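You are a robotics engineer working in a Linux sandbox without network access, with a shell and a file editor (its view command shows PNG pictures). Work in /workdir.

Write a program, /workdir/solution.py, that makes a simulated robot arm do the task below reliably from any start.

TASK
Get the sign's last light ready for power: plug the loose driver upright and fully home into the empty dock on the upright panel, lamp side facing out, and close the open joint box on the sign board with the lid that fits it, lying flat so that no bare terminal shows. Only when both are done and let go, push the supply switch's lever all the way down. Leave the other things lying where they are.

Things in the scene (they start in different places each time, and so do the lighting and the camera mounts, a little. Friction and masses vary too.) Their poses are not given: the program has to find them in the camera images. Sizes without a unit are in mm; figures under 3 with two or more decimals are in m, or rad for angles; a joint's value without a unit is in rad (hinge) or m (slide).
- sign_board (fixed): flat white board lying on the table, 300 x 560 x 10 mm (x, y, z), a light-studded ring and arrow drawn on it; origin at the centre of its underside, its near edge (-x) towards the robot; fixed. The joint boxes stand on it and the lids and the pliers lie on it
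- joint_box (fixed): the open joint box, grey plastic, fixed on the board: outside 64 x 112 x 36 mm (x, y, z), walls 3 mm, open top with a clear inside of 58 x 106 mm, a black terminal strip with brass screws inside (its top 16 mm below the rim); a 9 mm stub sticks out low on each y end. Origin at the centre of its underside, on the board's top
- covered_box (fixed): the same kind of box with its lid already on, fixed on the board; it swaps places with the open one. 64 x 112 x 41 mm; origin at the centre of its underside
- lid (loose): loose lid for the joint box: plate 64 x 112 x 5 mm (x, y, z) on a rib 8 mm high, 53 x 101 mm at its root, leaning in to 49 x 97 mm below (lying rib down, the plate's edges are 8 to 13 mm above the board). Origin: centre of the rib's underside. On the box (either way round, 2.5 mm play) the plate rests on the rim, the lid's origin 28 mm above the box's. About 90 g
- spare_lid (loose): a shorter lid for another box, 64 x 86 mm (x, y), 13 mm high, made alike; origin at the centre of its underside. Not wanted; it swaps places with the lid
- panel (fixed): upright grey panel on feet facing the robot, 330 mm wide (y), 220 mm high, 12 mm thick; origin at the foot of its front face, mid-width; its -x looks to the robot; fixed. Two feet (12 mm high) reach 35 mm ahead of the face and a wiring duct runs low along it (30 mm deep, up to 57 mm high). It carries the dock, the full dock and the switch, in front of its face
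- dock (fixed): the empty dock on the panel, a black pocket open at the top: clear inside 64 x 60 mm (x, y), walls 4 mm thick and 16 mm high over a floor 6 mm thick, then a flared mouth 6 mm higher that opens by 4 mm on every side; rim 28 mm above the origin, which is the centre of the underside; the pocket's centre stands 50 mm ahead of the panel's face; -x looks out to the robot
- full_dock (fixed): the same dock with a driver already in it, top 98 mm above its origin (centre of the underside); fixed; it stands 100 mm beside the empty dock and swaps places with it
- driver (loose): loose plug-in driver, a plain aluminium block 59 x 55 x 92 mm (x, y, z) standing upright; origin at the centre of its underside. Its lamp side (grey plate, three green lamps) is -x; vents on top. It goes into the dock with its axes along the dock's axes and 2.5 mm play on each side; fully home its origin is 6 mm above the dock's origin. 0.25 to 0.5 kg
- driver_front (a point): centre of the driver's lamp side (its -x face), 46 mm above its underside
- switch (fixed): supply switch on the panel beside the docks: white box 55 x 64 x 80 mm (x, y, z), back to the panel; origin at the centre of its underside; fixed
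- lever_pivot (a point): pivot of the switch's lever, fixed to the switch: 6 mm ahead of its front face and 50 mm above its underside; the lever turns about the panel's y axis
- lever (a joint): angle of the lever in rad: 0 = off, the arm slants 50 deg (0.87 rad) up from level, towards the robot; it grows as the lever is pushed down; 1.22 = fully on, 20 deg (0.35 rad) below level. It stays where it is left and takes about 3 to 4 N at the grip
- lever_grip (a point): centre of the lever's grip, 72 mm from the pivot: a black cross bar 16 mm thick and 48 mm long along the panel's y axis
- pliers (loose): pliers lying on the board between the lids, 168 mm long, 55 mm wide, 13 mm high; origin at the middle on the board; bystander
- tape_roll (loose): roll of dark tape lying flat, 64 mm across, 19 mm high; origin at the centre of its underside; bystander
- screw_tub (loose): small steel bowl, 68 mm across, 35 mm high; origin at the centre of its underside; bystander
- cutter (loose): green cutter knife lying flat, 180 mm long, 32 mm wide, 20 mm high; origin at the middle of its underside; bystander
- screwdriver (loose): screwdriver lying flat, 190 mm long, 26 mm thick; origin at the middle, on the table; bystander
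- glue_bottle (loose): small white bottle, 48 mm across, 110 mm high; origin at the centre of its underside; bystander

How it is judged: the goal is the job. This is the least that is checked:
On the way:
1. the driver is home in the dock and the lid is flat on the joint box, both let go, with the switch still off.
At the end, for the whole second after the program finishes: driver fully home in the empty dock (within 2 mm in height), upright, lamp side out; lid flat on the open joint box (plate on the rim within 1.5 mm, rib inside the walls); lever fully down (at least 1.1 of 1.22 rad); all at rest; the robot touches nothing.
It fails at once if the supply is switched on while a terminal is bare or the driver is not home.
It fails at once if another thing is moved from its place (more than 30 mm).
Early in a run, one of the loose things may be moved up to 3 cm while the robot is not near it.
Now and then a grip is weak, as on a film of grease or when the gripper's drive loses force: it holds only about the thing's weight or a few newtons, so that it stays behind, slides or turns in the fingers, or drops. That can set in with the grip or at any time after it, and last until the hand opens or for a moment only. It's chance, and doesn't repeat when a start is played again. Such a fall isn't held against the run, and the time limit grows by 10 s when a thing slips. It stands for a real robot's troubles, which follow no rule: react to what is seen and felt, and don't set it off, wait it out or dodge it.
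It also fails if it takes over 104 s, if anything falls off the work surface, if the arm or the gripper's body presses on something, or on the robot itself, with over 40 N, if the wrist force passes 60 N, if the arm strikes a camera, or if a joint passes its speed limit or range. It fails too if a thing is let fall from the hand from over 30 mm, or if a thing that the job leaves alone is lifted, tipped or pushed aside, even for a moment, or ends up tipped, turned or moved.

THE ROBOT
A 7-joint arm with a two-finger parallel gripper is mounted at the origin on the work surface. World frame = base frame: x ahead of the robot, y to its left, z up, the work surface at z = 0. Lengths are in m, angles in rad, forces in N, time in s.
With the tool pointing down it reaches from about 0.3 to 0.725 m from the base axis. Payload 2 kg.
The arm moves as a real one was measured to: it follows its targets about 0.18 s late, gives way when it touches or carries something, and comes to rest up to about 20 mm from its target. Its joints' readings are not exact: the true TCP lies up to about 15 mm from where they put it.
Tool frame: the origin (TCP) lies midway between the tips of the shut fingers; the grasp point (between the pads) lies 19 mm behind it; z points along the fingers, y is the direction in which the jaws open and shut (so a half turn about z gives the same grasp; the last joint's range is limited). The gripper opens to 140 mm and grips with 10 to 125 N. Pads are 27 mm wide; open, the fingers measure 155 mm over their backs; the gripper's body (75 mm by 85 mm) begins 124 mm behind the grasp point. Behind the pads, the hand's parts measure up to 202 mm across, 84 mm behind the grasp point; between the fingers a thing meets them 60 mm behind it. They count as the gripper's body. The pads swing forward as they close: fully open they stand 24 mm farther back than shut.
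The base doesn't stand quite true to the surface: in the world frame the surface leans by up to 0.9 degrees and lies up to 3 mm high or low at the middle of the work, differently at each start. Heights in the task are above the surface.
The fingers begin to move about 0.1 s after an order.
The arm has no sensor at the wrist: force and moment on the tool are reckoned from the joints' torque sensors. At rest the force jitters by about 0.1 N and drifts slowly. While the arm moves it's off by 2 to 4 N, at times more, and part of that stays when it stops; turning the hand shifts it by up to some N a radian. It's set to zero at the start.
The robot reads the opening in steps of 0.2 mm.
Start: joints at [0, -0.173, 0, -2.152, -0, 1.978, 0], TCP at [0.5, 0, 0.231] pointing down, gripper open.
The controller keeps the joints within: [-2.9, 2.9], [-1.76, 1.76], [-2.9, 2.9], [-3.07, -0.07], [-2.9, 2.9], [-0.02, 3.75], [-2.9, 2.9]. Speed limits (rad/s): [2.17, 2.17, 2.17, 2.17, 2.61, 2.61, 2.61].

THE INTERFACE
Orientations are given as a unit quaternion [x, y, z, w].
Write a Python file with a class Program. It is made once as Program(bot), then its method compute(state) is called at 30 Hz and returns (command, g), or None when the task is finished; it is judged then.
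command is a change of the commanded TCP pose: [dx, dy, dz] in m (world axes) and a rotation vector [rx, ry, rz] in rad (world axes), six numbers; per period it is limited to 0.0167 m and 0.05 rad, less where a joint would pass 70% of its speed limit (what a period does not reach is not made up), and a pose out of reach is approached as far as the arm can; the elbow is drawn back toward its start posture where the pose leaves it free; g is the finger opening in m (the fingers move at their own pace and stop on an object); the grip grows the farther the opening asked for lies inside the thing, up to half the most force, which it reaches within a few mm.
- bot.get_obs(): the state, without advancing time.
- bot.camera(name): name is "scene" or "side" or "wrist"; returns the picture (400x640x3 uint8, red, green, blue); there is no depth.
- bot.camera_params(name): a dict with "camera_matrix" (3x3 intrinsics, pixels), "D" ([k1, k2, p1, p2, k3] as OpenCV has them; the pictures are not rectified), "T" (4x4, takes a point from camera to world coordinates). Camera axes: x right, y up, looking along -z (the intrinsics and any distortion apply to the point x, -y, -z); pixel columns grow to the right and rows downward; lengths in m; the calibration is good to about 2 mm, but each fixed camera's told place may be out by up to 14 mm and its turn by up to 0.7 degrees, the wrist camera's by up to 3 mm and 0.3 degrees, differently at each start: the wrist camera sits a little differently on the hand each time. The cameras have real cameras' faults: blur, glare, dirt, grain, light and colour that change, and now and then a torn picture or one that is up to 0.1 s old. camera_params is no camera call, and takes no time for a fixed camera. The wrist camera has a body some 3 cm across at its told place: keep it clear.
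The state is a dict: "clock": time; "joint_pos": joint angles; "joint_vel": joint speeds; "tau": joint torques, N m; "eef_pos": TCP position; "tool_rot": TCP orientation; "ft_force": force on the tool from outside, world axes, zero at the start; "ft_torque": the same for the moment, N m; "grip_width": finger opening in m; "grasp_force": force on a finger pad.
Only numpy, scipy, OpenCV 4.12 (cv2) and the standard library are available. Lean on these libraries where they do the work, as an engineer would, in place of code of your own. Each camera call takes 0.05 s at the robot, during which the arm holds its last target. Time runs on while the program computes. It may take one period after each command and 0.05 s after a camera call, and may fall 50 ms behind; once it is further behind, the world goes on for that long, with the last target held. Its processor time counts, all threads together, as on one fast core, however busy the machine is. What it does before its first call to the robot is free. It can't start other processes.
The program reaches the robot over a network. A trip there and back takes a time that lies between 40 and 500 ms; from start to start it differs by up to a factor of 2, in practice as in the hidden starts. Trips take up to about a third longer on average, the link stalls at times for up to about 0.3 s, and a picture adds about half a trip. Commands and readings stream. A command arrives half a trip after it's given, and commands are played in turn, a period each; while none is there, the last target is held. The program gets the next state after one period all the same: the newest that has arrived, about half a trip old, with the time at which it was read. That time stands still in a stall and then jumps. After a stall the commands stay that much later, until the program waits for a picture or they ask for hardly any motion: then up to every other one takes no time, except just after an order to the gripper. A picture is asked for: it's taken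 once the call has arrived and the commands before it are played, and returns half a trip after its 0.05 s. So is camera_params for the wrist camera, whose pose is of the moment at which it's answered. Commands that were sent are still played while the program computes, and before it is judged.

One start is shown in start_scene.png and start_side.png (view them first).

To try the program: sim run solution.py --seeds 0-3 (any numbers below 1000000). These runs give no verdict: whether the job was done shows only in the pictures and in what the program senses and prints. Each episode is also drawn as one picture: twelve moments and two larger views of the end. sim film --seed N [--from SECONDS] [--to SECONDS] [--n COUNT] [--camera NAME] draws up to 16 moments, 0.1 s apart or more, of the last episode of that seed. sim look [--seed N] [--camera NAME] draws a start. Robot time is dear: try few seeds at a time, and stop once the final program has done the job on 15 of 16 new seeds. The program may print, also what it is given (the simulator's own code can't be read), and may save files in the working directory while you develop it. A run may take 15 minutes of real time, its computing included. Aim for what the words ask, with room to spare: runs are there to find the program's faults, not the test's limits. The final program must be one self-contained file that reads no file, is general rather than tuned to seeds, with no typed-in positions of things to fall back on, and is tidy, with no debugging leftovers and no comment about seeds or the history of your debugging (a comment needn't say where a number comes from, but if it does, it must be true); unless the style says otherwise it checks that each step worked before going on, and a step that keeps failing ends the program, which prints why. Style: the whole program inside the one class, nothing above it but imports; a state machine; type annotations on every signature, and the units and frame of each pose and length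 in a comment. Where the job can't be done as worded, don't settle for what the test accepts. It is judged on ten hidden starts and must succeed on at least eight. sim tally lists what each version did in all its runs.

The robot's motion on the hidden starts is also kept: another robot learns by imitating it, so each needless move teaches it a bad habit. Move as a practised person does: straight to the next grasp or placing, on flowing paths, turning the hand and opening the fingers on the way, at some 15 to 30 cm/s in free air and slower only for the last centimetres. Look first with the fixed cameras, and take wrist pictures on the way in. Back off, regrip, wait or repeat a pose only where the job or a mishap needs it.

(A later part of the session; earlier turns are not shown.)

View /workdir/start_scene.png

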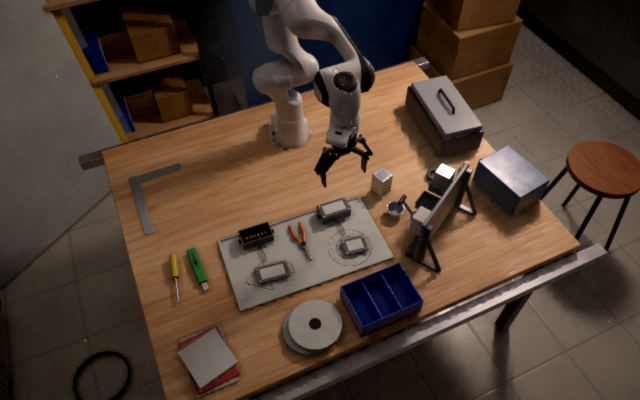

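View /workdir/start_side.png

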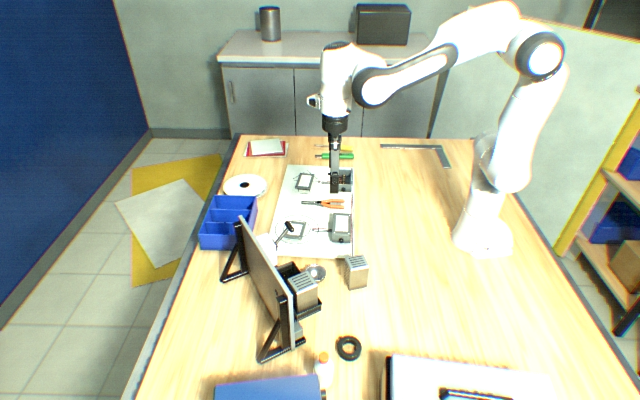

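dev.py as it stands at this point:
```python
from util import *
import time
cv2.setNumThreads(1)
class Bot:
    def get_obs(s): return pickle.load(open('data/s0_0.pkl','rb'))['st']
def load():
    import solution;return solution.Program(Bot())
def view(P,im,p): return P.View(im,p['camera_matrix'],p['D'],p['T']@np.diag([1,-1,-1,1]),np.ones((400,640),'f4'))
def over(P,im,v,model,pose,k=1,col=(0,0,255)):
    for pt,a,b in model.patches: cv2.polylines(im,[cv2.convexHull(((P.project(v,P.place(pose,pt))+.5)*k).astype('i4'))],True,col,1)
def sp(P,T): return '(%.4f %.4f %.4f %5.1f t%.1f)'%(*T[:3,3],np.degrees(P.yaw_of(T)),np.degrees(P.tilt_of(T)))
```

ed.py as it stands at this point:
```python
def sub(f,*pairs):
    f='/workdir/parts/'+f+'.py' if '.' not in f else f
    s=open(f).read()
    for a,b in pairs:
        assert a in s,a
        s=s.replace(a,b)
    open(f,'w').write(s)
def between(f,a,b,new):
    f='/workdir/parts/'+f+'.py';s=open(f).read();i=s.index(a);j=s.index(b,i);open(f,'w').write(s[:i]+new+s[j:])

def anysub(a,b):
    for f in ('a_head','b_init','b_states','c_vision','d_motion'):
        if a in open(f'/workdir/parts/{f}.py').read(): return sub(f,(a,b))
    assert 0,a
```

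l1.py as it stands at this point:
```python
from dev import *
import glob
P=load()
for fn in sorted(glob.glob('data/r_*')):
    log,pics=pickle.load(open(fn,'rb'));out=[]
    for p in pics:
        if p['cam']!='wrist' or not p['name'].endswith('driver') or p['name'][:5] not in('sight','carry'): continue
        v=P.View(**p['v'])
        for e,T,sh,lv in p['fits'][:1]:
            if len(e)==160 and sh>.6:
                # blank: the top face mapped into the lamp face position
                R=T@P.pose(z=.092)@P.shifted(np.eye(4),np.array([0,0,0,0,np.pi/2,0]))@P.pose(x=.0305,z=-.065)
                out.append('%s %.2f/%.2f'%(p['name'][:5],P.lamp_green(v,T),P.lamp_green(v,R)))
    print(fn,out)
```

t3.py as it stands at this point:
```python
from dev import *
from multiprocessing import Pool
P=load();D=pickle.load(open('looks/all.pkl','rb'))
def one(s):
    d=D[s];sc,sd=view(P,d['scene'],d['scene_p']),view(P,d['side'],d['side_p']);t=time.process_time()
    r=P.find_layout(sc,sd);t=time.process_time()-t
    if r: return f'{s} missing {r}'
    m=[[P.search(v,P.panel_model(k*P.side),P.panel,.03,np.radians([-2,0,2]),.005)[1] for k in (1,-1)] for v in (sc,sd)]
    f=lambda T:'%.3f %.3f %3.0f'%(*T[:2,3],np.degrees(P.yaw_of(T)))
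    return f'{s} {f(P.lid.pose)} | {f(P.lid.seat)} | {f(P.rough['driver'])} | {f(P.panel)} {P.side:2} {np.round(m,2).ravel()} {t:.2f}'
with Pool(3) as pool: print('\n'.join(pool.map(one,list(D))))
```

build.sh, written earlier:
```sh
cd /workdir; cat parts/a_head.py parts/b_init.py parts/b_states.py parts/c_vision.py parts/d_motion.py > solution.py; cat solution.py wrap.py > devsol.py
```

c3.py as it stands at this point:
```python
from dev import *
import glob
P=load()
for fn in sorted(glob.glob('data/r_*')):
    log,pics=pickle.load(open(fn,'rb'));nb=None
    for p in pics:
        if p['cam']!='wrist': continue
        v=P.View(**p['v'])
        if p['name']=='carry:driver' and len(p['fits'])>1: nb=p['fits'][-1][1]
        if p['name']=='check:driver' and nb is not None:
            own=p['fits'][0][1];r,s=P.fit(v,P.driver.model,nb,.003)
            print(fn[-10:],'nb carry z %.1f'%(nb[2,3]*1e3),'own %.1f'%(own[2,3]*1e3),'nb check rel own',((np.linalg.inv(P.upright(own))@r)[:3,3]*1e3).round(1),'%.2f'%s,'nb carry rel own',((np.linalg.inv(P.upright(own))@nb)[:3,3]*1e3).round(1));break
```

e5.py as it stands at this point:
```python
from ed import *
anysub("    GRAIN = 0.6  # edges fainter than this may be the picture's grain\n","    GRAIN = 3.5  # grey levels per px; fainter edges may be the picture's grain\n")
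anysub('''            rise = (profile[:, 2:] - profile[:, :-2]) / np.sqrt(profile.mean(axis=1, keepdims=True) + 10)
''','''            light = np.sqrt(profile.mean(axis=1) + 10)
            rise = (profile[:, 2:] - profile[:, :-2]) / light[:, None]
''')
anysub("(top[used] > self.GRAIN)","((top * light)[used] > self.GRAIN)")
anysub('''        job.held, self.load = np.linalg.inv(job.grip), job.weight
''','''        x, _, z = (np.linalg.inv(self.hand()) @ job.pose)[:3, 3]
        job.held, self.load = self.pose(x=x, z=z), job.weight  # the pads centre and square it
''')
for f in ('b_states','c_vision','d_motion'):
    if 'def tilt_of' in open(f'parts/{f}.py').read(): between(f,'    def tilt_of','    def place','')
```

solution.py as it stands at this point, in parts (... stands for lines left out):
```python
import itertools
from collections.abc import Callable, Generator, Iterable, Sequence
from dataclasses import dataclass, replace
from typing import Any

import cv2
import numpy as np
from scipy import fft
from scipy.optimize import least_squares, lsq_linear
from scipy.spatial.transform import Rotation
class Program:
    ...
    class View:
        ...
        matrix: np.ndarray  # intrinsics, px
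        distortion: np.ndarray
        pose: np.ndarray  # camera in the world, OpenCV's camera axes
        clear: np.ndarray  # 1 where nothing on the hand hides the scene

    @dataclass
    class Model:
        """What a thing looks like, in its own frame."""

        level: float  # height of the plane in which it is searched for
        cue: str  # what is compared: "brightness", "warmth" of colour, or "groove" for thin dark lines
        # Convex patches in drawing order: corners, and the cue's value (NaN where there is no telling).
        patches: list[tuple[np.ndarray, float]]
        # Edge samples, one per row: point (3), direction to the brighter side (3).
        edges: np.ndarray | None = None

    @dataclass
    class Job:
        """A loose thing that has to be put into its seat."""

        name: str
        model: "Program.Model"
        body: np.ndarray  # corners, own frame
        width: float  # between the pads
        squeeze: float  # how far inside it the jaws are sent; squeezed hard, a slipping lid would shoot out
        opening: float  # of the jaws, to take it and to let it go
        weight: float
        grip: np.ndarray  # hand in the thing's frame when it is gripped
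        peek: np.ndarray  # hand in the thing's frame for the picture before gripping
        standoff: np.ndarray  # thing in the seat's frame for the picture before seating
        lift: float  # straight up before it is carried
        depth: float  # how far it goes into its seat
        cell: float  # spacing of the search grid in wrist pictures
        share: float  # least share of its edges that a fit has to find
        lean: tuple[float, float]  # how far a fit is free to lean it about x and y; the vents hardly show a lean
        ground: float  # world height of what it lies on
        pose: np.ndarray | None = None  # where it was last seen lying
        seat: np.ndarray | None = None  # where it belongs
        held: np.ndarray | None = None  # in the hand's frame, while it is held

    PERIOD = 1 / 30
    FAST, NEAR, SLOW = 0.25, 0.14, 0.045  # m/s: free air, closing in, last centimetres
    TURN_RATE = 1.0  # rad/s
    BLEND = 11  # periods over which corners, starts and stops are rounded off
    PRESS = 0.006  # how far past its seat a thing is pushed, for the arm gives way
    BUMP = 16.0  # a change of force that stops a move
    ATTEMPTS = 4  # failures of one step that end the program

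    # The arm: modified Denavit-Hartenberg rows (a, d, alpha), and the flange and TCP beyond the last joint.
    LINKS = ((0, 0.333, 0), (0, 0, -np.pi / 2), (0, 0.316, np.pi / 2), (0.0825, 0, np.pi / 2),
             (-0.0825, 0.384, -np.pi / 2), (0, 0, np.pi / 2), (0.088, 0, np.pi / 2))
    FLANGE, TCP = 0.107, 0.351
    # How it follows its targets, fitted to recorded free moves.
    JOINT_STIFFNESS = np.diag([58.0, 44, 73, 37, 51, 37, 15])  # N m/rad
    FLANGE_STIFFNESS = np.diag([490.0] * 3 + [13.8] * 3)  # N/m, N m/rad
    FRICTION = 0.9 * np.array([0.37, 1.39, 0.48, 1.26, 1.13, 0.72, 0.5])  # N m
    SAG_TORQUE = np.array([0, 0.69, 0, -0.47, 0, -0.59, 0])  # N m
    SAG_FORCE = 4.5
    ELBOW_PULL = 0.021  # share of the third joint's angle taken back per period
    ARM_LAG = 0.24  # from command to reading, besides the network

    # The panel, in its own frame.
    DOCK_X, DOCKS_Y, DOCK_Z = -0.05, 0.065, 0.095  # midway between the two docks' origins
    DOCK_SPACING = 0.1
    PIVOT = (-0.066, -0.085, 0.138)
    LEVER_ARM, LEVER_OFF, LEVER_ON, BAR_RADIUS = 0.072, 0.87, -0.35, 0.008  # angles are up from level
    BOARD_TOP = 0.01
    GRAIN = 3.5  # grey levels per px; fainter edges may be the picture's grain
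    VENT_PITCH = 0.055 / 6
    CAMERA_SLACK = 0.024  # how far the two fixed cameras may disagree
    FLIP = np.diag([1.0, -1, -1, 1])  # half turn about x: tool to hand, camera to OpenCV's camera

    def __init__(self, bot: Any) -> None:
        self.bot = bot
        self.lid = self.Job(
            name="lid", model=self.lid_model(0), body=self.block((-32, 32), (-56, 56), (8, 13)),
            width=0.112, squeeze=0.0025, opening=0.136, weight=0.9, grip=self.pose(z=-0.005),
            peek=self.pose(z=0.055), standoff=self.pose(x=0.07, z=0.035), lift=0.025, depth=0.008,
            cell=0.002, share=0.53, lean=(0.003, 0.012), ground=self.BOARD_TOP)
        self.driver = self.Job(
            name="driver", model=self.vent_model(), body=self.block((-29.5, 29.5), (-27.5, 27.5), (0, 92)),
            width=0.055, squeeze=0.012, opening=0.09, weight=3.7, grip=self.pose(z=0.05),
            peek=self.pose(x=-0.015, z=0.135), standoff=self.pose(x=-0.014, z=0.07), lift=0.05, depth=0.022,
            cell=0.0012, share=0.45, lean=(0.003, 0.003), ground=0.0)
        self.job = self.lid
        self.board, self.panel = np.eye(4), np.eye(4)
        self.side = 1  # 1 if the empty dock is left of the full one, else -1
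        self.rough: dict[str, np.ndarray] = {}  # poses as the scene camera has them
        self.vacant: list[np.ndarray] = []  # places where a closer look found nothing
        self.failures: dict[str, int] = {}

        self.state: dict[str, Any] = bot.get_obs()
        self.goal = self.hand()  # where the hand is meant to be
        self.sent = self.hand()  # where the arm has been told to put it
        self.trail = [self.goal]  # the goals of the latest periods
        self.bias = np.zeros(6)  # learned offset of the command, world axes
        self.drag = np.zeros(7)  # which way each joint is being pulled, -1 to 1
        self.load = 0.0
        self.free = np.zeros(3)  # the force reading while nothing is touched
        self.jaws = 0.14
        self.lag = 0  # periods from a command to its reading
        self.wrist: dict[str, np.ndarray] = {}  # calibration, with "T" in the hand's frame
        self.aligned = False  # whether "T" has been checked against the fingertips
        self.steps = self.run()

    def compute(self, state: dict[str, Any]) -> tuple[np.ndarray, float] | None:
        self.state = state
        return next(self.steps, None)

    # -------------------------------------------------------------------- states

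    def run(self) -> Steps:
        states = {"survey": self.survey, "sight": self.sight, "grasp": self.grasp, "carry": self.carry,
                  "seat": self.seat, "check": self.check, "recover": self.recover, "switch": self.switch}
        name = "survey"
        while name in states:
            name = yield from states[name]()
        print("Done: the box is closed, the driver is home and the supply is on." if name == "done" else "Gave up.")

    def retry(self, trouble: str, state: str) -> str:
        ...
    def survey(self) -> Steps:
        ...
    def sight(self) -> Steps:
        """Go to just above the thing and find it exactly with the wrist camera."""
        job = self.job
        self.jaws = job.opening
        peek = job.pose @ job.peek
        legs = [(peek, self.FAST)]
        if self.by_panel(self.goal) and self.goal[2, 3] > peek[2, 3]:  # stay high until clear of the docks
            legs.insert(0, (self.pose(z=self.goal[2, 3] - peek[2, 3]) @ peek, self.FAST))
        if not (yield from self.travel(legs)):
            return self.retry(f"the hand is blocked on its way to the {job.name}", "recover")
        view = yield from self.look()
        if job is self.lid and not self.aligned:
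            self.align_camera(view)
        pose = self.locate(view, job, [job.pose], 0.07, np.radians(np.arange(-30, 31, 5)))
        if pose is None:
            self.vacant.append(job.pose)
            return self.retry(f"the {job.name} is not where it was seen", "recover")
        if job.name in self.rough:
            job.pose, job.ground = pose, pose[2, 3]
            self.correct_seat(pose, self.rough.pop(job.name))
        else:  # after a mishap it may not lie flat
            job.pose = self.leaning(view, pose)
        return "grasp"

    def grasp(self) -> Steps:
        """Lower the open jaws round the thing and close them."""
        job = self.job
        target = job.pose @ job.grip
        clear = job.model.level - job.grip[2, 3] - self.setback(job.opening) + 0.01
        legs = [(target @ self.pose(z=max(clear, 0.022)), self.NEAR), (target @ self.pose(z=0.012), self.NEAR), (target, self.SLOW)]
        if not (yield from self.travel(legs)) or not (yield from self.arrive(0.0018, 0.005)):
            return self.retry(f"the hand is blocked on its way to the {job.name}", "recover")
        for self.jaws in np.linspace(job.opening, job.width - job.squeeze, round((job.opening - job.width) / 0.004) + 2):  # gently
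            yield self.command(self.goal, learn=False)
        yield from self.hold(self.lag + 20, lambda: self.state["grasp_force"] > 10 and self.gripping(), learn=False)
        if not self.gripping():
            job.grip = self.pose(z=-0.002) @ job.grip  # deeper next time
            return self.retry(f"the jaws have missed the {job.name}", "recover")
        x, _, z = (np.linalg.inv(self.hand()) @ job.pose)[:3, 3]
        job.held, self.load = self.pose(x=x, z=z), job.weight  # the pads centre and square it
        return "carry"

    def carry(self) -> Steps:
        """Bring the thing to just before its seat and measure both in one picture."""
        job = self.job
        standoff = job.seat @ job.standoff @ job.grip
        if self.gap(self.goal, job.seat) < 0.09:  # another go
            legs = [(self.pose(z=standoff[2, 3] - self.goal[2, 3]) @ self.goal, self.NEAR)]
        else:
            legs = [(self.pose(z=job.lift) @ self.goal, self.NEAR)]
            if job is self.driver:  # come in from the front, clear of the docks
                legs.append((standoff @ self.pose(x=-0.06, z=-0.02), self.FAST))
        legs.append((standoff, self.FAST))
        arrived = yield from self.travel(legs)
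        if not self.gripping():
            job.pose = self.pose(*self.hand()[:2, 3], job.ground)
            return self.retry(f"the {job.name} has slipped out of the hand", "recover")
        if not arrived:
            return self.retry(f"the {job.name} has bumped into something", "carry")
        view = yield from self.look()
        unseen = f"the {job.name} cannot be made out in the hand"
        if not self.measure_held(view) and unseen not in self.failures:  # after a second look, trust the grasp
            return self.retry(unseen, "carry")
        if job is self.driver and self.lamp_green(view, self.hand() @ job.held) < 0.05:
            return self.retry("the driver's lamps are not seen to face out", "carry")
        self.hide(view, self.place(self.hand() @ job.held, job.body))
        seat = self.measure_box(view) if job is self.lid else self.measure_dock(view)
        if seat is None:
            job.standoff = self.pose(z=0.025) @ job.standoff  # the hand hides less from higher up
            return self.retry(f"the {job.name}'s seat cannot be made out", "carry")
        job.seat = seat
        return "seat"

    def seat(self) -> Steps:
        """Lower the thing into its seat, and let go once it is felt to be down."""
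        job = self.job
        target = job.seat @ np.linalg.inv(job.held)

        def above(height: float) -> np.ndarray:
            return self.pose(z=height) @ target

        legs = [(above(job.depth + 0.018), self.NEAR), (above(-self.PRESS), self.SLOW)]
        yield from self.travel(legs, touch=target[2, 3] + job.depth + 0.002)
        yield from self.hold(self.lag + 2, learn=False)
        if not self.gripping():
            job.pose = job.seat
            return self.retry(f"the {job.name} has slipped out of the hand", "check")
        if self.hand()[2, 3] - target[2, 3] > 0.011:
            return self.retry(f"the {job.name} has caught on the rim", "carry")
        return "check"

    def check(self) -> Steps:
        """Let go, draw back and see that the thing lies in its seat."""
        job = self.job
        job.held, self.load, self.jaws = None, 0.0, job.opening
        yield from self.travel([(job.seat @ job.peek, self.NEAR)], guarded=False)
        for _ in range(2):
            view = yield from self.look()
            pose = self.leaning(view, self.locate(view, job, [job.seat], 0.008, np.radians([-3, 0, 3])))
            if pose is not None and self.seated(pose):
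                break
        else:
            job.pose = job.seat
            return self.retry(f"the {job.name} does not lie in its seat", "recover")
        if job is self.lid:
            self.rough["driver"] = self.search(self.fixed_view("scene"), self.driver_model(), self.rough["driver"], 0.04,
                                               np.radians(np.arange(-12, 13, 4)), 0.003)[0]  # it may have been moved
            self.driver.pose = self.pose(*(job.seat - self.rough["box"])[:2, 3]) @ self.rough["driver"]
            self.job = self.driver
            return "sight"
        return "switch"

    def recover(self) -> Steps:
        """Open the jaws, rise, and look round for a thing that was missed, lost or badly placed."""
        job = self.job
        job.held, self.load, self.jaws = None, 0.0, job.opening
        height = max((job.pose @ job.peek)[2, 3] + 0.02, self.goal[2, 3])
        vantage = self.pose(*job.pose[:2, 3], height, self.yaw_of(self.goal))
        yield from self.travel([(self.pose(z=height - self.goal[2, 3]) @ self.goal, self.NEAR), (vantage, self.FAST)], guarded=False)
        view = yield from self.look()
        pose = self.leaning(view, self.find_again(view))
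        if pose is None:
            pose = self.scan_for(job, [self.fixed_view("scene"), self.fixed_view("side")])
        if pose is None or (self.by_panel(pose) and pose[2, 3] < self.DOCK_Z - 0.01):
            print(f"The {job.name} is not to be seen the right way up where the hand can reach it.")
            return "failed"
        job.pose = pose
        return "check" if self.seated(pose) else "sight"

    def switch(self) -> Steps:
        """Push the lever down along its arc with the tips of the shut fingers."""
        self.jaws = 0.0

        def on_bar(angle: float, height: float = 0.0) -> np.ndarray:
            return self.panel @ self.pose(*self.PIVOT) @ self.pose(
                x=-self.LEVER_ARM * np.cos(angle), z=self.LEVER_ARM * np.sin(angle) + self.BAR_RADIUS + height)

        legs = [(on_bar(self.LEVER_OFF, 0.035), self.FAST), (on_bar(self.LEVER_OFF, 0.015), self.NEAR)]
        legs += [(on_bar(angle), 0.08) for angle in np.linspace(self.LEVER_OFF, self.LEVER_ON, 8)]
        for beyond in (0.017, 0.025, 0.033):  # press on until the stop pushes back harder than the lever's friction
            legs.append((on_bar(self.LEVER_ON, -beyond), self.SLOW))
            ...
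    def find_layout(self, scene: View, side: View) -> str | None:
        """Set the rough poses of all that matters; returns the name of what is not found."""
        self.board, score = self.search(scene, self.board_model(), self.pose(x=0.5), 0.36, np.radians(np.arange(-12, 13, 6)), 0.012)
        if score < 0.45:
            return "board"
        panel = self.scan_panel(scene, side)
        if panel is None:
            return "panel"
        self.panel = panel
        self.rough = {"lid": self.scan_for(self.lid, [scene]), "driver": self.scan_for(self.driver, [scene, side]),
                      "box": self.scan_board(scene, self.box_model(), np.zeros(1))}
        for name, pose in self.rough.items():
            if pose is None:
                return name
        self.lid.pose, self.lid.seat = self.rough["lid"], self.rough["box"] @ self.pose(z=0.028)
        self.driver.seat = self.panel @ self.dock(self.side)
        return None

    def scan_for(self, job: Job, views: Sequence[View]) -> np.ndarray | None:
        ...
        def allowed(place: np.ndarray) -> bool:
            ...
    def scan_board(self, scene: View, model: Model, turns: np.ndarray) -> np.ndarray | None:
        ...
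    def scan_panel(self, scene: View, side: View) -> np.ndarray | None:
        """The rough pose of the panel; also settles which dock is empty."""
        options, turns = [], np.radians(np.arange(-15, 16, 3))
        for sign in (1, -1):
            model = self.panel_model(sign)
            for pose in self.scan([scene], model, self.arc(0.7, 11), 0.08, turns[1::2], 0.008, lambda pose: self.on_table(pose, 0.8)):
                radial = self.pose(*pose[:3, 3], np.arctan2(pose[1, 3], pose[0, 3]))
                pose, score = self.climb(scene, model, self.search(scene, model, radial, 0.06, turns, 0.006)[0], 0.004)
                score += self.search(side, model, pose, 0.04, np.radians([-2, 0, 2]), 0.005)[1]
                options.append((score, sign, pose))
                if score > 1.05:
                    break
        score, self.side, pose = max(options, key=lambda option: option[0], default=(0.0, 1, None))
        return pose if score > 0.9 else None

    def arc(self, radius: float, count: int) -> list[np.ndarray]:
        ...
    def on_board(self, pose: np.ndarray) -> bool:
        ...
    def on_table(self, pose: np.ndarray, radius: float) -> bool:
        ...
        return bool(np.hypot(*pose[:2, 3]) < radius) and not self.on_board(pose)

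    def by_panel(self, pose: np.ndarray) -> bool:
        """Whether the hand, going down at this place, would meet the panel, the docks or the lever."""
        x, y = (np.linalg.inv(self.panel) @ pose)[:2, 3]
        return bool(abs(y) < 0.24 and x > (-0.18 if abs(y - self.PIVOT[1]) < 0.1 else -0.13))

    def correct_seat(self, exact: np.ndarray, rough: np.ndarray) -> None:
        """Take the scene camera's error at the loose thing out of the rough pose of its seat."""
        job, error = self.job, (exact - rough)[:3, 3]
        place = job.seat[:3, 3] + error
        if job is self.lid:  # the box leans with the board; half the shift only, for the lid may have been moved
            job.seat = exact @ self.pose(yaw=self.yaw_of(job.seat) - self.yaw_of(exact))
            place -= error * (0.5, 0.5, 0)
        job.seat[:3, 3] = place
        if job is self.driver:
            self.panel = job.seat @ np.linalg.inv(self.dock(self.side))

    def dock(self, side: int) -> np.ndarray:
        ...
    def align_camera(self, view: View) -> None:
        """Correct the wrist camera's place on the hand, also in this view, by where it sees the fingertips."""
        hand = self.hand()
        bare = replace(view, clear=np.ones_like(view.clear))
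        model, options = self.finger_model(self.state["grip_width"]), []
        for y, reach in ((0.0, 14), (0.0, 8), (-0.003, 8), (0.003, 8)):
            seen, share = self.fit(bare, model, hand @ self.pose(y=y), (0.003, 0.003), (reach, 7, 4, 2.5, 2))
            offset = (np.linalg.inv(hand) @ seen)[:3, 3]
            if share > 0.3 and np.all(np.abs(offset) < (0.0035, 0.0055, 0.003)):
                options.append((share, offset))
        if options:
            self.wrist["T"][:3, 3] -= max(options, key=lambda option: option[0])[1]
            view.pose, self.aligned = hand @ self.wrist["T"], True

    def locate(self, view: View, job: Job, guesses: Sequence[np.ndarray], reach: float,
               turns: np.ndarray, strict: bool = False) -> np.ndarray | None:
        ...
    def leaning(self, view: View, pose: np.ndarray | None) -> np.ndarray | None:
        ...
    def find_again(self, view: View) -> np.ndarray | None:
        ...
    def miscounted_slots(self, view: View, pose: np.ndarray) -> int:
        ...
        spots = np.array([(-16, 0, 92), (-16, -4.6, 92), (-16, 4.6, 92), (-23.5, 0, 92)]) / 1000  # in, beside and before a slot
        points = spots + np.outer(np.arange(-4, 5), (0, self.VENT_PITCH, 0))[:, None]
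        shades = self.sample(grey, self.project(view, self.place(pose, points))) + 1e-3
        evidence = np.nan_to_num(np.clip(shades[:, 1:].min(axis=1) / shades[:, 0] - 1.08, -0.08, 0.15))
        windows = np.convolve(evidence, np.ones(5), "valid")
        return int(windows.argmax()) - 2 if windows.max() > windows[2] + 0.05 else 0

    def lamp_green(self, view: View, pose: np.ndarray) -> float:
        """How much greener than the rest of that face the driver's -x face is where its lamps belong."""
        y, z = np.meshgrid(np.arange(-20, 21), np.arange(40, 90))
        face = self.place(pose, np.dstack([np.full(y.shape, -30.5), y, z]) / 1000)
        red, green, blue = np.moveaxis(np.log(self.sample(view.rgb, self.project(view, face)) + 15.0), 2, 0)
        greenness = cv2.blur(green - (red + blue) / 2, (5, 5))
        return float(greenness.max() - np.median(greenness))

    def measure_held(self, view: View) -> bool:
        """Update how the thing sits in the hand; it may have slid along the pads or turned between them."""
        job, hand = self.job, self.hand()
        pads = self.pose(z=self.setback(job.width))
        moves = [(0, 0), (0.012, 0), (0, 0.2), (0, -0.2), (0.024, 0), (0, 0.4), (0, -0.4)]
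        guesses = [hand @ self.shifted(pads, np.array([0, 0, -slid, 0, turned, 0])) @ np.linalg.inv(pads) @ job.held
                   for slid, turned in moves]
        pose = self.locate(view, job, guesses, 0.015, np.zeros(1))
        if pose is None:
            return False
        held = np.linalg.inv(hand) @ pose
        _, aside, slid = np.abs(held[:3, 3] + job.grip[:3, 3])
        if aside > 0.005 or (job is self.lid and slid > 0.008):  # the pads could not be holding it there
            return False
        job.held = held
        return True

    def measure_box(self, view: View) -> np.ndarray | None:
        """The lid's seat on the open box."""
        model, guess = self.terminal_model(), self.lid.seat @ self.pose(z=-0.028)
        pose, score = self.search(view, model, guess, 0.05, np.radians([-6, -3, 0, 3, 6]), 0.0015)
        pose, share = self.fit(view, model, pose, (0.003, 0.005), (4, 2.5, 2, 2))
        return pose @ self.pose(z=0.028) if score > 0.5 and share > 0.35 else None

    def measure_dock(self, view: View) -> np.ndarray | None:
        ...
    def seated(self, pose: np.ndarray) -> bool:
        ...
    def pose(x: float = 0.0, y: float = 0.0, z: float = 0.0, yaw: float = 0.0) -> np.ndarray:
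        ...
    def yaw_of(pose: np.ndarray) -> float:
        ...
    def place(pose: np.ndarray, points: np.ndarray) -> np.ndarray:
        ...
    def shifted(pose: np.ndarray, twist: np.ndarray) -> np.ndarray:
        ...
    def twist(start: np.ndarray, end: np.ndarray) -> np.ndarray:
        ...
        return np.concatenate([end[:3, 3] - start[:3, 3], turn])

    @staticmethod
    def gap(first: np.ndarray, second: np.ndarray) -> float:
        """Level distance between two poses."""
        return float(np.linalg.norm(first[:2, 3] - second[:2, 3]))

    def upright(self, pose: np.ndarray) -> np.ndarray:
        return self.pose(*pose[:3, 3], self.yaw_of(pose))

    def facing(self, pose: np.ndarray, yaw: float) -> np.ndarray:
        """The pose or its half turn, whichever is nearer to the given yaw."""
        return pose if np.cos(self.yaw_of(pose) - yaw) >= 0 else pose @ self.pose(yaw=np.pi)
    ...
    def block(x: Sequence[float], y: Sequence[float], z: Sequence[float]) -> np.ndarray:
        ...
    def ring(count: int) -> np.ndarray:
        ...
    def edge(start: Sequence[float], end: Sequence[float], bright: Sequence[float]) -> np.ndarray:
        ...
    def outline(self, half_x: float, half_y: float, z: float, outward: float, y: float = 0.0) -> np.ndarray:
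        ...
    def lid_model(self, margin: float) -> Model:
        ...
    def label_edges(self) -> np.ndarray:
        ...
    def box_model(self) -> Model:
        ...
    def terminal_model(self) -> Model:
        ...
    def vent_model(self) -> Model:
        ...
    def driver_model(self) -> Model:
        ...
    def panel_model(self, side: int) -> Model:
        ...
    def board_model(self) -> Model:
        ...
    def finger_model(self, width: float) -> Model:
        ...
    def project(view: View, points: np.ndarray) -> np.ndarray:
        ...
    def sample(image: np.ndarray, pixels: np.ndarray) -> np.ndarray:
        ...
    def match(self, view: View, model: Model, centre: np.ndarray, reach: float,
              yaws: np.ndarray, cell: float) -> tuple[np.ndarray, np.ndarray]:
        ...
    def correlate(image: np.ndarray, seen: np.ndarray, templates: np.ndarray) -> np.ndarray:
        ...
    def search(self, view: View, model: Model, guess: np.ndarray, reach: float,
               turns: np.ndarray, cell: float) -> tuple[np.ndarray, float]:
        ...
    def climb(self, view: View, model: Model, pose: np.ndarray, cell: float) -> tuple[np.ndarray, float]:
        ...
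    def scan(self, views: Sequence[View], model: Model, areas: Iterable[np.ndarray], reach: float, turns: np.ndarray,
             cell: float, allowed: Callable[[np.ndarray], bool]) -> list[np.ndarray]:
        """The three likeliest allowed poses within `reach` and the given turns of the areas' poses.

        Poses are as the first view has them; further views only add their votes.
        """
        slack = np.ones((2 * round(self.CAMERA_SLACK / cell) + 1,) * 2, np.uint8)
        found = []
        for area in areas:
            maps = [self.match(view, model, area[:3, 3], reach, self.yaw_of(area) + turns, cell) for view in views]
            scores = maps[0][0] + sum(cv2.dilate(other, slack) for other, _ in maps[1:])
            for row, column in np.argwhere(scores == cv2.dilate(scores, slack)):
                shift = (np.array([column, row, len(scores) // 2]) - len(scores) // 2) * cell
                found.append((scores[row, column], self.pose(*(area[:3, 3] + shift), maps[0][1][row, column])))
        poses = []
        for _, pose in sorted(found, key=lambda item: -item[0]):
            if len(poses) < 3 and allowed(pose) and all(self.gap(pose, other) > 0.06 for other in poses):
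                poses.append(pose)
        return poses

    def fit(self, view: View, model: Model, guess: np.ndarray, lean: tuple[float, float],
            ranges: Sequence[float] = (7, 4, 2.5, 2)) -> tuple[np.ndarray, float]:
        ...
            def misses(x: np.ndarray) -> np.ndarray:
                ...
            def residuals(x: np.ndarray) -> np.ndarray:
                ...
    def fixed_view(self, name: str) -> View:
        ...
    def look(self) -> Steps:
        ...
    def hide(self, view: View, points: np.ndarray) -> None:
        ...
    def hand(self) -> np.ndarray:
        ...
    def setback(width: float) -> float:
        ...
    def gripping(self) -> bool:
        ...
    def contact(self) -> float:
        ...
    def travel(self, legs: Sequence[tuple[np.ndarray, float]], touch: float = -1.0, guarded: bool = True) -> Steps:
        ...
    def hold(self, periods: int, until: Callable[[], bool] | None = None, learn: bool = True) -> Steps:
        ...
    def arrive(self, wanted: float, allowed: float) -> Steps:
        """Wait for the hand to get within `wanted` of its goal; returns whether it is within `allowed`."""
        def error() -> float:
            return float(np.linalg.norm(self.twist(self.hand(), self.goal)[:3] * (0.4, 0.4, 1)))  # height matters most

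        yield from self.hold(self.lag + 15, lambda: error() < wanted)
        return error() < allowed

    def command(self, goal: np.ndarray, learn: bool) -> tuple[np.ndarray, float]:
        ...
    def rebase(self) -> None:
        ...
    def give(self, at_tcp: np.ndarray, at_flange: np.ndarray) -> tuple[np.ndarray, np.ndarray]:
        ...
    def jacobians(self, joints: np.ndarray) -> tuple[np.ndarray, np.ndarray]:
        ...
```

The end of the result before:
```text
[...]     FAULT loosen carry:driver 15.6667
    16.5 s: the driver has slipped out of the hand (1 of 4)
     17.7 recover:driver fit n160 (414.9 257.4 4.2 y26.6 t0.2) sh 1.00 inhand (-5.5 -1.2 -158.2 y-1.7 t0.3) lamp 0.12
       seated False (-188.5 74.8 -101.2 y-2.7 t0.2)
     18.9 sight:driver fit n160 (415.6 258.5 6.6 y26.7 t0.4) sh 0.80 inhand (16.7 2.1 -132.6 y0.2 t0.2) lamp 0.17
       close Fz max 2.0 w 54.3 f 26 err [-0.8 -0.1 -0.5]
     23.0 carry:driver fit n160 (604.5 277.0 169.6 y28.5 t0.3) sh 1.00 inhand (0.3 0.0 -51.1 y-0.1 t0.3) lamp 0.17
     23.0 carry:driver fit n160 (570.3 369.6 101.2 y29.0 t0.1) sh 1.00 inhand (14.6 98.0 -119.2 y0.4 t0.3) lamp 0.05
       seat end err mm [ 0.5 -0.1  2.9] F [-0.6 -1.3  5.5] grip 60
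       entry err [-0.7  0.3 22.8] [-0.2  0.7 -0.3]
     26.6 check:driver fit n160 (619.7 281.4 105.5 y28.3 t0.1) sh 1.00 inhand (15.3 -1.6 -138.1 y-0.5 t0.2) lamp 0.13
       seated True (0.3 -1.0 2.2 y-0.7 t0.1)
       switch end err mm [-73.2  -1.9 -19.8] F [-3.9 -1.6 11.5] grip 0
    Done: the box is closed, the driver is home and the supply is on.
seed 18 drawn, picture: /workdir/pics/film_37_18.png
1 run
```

```bash
cd /workdir && cat > l2.py <<'E'
from dev import *
import glob,os
P=load();ims=[]
for fn in sorted(glob.glob('data/r_*'),key=os.path.getmtime):
    log,pics=pickle.load(open(fn,'rb'))
    for p in pics:
        if p['cam']=='wrist' and p['name']=='carry:driver' and p['fits'] and p['fits'][0][2]>.45:
            v=P.View(**p['v']);T=p['fits'][0][1]
            y,z=np.meshgrid(np.arange(-30,30,.4),np.arange(94,0,-.4));im=P.sample(v.rgb,P.project(v,P.place(T,np.dstack([np.full(y.shape,-30.5),y,z])/1000)))[...,::-1].copy()
            cv2.putText(im,'%.2f'%P.lamp_green(v,T),(2,228),0,.5,(255,0,255));ims.append(im);break
while len(ims)%8: ims.append(0*ims[0])
cv2.imwrite('m.png',np.vstack([np.hstack(ims[i:i+8]) for i in range(0,len(ims),8)]))
E
python3 l2.py
```

View /workdir/m.png

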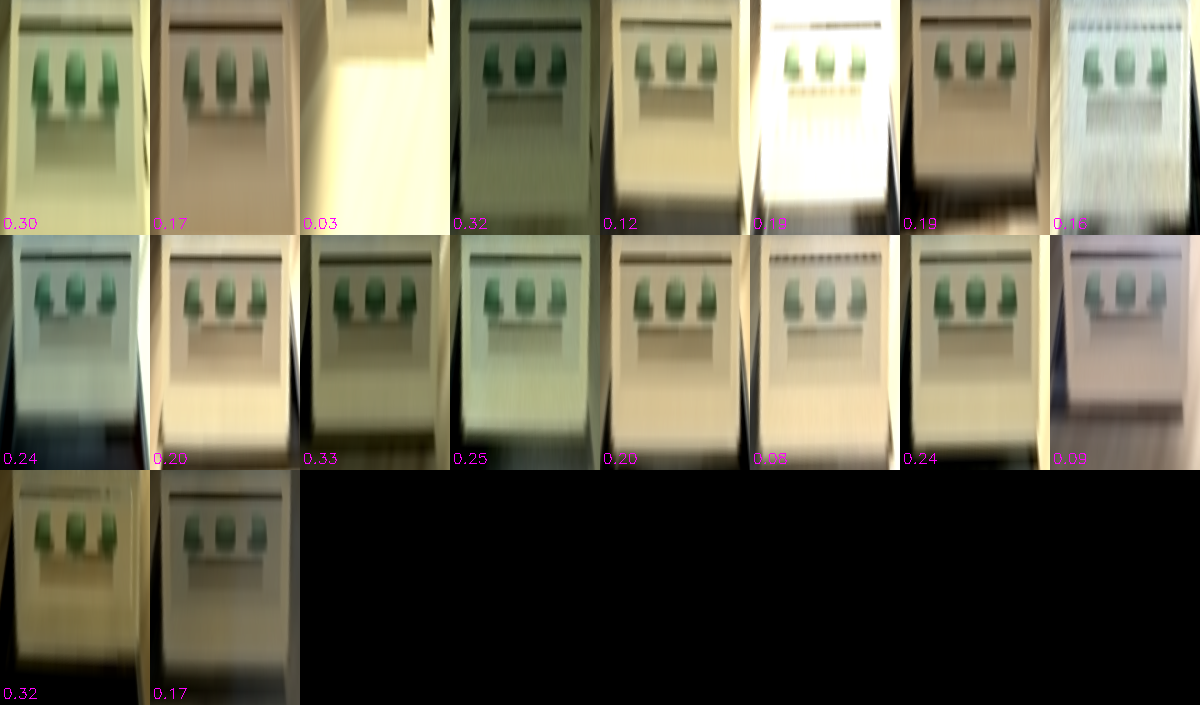

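```bash
cd /workdir && cat > e9.py <<'E'
from ed import *
for f in ('b_states','c_vision'):
    if 'def lamp_green' in open(f'parts/{f}.py').read(): between(f,'    def lamp_green','    def measure_held','''    def lamp_contrast(self, view: View, pose: np.ndarray) -> float:
        """How much less red light comes from the places of the driver's three lamps than from between them."""
        y, z = np.meshgrid(np.arange(-18, 18.1, 0.5), np.arange(50, 81))  # mm, driver's frame
        face = self.place(pose, np.dstack([np.full(y.shape, -30.5), y, z]) / 1000)
        red = cv2.blur(np.log(self.sample(view.rgb, self.project(view, face))[..., 0] + 15.0), (3, 7))
        spots = np.array([red[:, 13 * i:13 * i + 21] for i in range(5)])  # lamps and gaps in turn, 6.5 mm apart
        return float((spots[1::2].min(axis=0) - spots[::2].max(axis=0)).max())

''')
anysub("self.lamp_green(view, self.hand() @ job.held) < 0.05","self.lamp_contrast(view, self.hand() @ job.held) < 0.05")
E
python3 e9.py; sed -i 's/lamp_green/lamp_contrast/g' wrap.py l1.py; sh build.sh; python3 l1.py | grep carry
```

```text
data/r_118886113.pkl ['sight 0.65/-0.08', 'carry 0.85/0.05']
data/r_118886295.pkl ['sight 0.36/-0.03', 'carry 0.49/0.01']
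data/r_118936917.pkl ['carry 0.60/0.08']
data/r_118979433.pkl ['sight 1.03/-0.02', 'carry 1.02/0.04']
data/r_141032831.pkl ['sight 0.67/0.00', 'carry 0.88/0.00']
data/r_220470488.pkl ['sight 0.48/-0.07', 'carry 0.63/-0.02']
data/r_220470499.pkl ['sight 0.94/-0.05', 'carry 1.06/0.03']
data/r_220470797.pkl ['sight 0.64/-0.07', 'carry 0.82/-0.03']
data/r_220471582.pkl ['sight 0.42/0.00', 'carry 0.32/0.05']
data/r_220890095.pkl ['sight 0.47/-0.04', 'carry 0.48/-0.01']
data/r_220890321.pkl ['sight 0.61/-0.06', 'carry 0.79/0.01']
data/r_220890746.pkl ['sight 0.46/-0.07', 'carry 0.78/0.05']
data/r_237384124.pkl ['sight 0.67/-0.10', 'carry 0.88/0.05']
data/r_262593931.pkl ['sight 0.64/-0.03', 'sight 0.64/-0.06', 'carry 0.47/0.06']
```

```bash
cd /workdir && cat > e10.py <<'E'
from ed import *
anysub("job.held) < 0.05:","job.held) < 0.15:")
anysub('''        for self.jaws in np.linspace(job.opening, job.width - job.squeeze, round((job.opening - job.width) / 0.004) + 2):  # gently
            yield self.command(self.goal, learn=False)
''','''        while self.jaws > job.width - job.squeeze:  # gently
            self.jaws = max(self.jaws - 0.004, job.width - job.squeeze)
            yield self.command(self.goal, learn=False)
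''')
anysub('''        clear = job.model.level - job.grip[2, 3] - self.setback(job.opening) + 0.01
        legs = [(target @ self.pose(z=max(clear, 0.022)), self.NEAR), (target @ self.pose(z=0.012), self.NEAR), (target, self.SLOW)]
''','''        clear = job.model.level - job.grip[2, 3] - self.setback(job.opening) + 0.01  # fingertips 10 mm above its top
        legs = [(target @ self.pose(z=height), speed)
                for height, speed in ((max(clear, 0.022), self.NEAR), (0.012, self.NEAR), (0.0, self.SLOW))]
''')
anysub('''            self.rough["driver"] = self.search(self.fixed_view("scene"), self.driver_model(), self.rough["driver"], 0.04,
                                               np.radians(np.arange(-12, 13, 4)), 0.003)[0]  # it may have been moved
            self.driver.pose = self.pose(*(job.seat - self.rough["box"])[:2, 3]) @ self.rough["driver"]
            self.job = self.driver
''','''            self.update_driver()
            self.job = self.driver
''')
anysub('''    def correct_seat(''','''    def update_driver(self) -> None:
        """See whether the driver has been moved, and take the scene camera's error at the box out of its pose."""
        self.rough["driver"], _ = self.search(self.fixed_view("scene"), self.driver_model(), self.rough["driver"],
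                                              0.04, np.radians(np.arange(-12, 13, 4)), 0.003)
        self.driver.pose = self.pose(*(self.lid.seat - self.rough["box"])[:2, 3]) @ self.rough["driver"]

    def correct_seat(''')
anysub('''        yield from self.travel([(self.pose(z=height - self.goal[2, 3]) @ self.goal, self.NEAR), (vantage, self.FAST)], guarded=False)
''','''        yield from self.travel([(self.at_height(self.goal, height), self.NEAR), (vantage, self.FAST)], guarded=False)
''')
anysub("self.pose(z=self.goal[2, 3] - peek[2, 3]) @ peek","self.at_height(peek, self.goal[2, 3])")
anysub("self.pose(z=standoff[2, 3] - self.goal[2, 3]) @ self.goal","self.at_height(self.goal, standoff[2, 3])")
anysub('''    def upright(''','''    def at_height(self, pose: np.ndarray, z: float) -> np.ndarray:
        """The pose moved straight up or down to a world height."""
        return self.pose(z=z - pose[2, 3]) @ pose

    def upright(''')
anysub('''        self.board, score = self.search(scene, self.board_model(), self.pose(x=0.5), 0.36, np.radians(np.arange(-12, 13, 6)), 0.012)
''','''        workspace = self.pose(x=0.5)  # the middle of the arm's reach
        self.board, score = self.search(scene, self.board_model(), workspace, 0.36, np.radians(np.arange(-12, 13, 6)), 0.012)
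''')
anysub('''            for pose in self.scan([scene], model, self.arc(0.7, 11), 0.08, turns[1::2], 0.008, lambda pose: self.on_table(pose, 0.8)):
''','''            for pose in self.scan([scene], model, self.arc(0.7, 11), 0.08, turns[1::2], 0.008, partial(self.on_table, radius=0.8)):
''')
anysub("from typing import Any","from functools import partial\nfrom typing import Any")
anysub('''        yield from self.hold(self.lag + 20, lambda: self.state["grasp_force"] > 10 and self.gripping(), learn=False)
''','''        yield from self.hold(self.lag + 20, firm, learn=False)
''')
anysub('''        target = job.pose @ job.grip
''','''        target = job.pose @ job.grip  # the hand

        def firm() -> bool:
            return self.state["grasp_force"] > 10 and self.gripping()

''')
anysub('''        def error() -> float:
            return float(np.linalg.norm(self.twist(self.hand(), self.goal)[:3] * (0.4, 0.4, 1)))  # height matters most

        yield from self.hold(self.lag + 15, lambda: error() < wanted)
        return error() < allowed''','''        def within(distance: float) -> bool:
            error = self.twist(self.hand(), self.goal)[:3] * (0.4, 0.4, 1)  # height matters most
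            return bool(np.linalg.norm(error) < distance)

        yield from self.hold(self.lag + 15, partial(within, wanted))
        return within(allowed)''')
anysub("key=lambda option: option[0]","key=itemgetter(0)")
anysub("key=lambda item: -item[0]","key=itemgetter(0), reverse=True")
anysub("from typing import Any","from operator import itemgetter\nfrom typing import Any")
anysub("self.pose(z=0.028)","self.pose(z=self.LID_ON_BOX)");anysub("self.pose(z=-0.028)","self.pose(z=-self.LID_ON_BOX)")
for f in ('b_states','c_vision'):
    s=open(f'parts/{f}.py').read();open(f'parts/{f}.py','w').write(s.replace("self.pose(z=0.028)","self.pose(z=self.LID_ON_BOX)"))
anysub("    PERIOD = 1 / 30\n","    PERIOD = 1 / 30  # s\n")
anysub("  # how far past its seat","  # m, how far past its seat")
anysub("  # a change of force","  # N, a change of force")
anysub("    # The arm: modified Denavit-Hartenberg rows (a, d, alpha), and the flange and TCP beyond the last joint.","    # The arm: modified Denavit-Hartenberg rows (a, d in m, alpha in rad), and flange and TCP (m) beyond the last joint.")
anysub("SAG_FORCE = 4.5","SAG_FORCE = 4.5  # N")
anysub("0.24  # from command","0.24  # s, from command")
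anysub("    # The panel, in its own frame.\n","    # The panel's build, in m in its own frame.\n")
anysub("    DOCK_SPACING = 0.1\n","    DOCK_SPACING = 0.1  # along y\n")
anysub("    PIVOT = (-0.066, -0.085, 0.138)\n","    PIVOT = (-0.066, -0.085, 0.138)  # of the lever\n")
anysub("# angles are up from level\n    BOARD_TOP = 0.01\n","# angles in rad, up from level\n\n    BOARD_TOP = 0.01  # m above the table\n    LID_ON_BOX = 0.028  # m, the seated lid's origin above the box's\n")
anysub("    VENT_PITCH = 0.055 / 6\n","    VENT_PITCH = 0.055 / 6  # m from slot to slot, along the driver's y\n")
anysub("0.024  # how far","0.024  # m, how far")
anysub('''        """A loose thing that has to be put into its seat."""''','''        """A loose thing that has to be put into its seat; lengths and poses in m."""''')
anysub('''"""What a thing looks like, in its own frame."""''','''"""What a thing looks like, in m in its own frame."""''')
anysub("        weight: float\n","        weight: float  # N\n")
anysub("# how far a fit is free to lean it about x and y; the vents hardly show a lean","# rad, how far a fit is free to lean it about its x and y")
anysub("# where it was last seen lying","# in the world, where it was last seen lying")
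anysub("# where it belongs","# in the world, where it belongs")
anysub("self.board, self.panel = np.eye(4), np.eye(4)","self.board, self.panel = np.eye(4), np.eye(4)  # world poses, set by the survey")
anysub("# poses as the scene","# world poses as the scene");anysub("# places where a closer","# world poses where a closer")
anysub("# where the hand is meant to be","# world pose in which the hand is meant to be")
anysub("# where the arm has been told to put it","# world pose in which the arm has been told to put it")
anysub("offset of the command, world axes","offset of the command: m and rad, world axes")
anysub("        self.load = 0.0\n","        self.load = 0.0  # N, weight in the hand\n")
anysub("# the force reading while","# N, world axes: the force reading while")
anysub("self.jaws = 0.14\n","self.jaws = 0.14  # m, the opening asked for\n")
anysub("        standoff = job.seat @ job.standoff @ job.grip\n","        standoff = job.seat @ job.standoff @ job.grip  # the hand\n")
anysub("        target = job.seat @ np.linalg.inv(job.held)\n","        target = job.seat @ np.linalg.inv(job.held)  # the hand\n")
anysub("""        def on_bar(angle: float, height: float = 0.0) -> np.ndarray:
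""","""        def on_bar(angle: float, height: float = 0.0) -> np.ndarray:
            \"\"\"The hand's world pose at a height above the grip bar, for an angle of the lever up from level.\"\"\"
""")
anysub("""    def run(self) -> Steps:
""","""    def run(self) -> Steps:
        \"\"\"Go from state to state until the job is done or has failed.\"\"\"
""")
E
python3 e10.py; sh build.sh; grep -n lambda solution.py; awk 'length>128{print FILENAME": "FNR": "length}' solution.py; python3 -m pyflakes solution.py 2>&1 | head; python3 - <<'E'
import ast,re
src=open('solution.py').read();t=ast.parse(src)
print([type(n).__name__ for n in t.body])
for n in ast.walk(t):
    if isinstance(n,ast.FunctionDef):
        if n.returns is None or any(a.annotation is None and a.arg!='self' for a in n.args.args): print('untyped',n.name)
        if len(re.findall(r'\b'+n.name+r'\b',src))<2: print('unused',n.name)
for m in set(re.findall(r'\b[A-Z][A-Z_]{2,}\b',src)):
    if len(re.findall(r'\b'+m+r'\b',src))<2: print('once',m)
E
OMP_NUM_THREADS=1 python3 t3.py | tail -2; sim run solution.py --seeds 200-203
```

```text
solution.py: 382: 131
solution.py: 884: 135
['Import', 'ImportFrom', 'ImportFrom', 'ImportFrom', 'ImportFrom', 'ImportFrom', 'Import', 'Import', 'ImportFrom', 'ImportFrom', 'ImportFrom', 'ClassDef']
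unused __init__
unused compute
once MORPH_BLACKHAT
once INTER_LINEAR
146 0.631 -0.035   2 | 0.460 -0.334  -2 | 0.428 0.229  28 | 0.687 0.292  33  1 [0.74 0.42 0.75 0.43] 0.37
147 0.612 -0.350 -15 | 0.472 -0.026   2 | 0.451 0.305  16 | 0.683 0.300  31 -1 [0.72 0.48 0.75 0.48] 0.35
seed 200: ran (26.63 s, 0.56 s of it while the program computed)
  peaks (forces smoothed over 0.04 s; joint_speed as a share of its limit): {'wrist_N': 15.77, 'joint_speed': 0.48}
  printed:
    Done: the box is closed, the driver is home and the supply is on.
seed 201: ran (25.6 s, 0.45 s of it while the program computed)
  peaks (forces smoothed over 0.04 s; joint_speed as a share of its limit): {'wrist_N': 13.74, 'joint_speed': 0.55}
  printed:
    Done: the box is closed, the driver is home and the supply is on.
seed 202: ran (30.23 s, 0.81 s of it while the program computed)
  peaks (forces smoothed over 0.04 s; joint_speed as a share of its limit): {'wrist_N': 11.82, 'joint_speed': 0.52}
  printed:
    13.3 s: the driver is not where it was seen (1 of 4)
    Done: the box is closed, the driver is home and the supply is on.
seed 203: ran (26.8 s, 0.67 s of it while the program computed)
  peaks (forces smoothed over 0.04 s; joint_speed as a share of its limit): {'wrist_N': 18.4, 'joint_speed': 0.5}
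  printed:
    Done: the box is closed, the driver is home and the supply is on.
seed 200 drawn, picture: /workdir/pics/film_41_200.png
seed 201 drawn, picture: /workdir/pics/film_41_201.png
seed 202 drawn, picture: /workdir/pics/film_41_202.png
seed 203 drawn, picture: /workdir/pics/film_41_203.png
4 run
```

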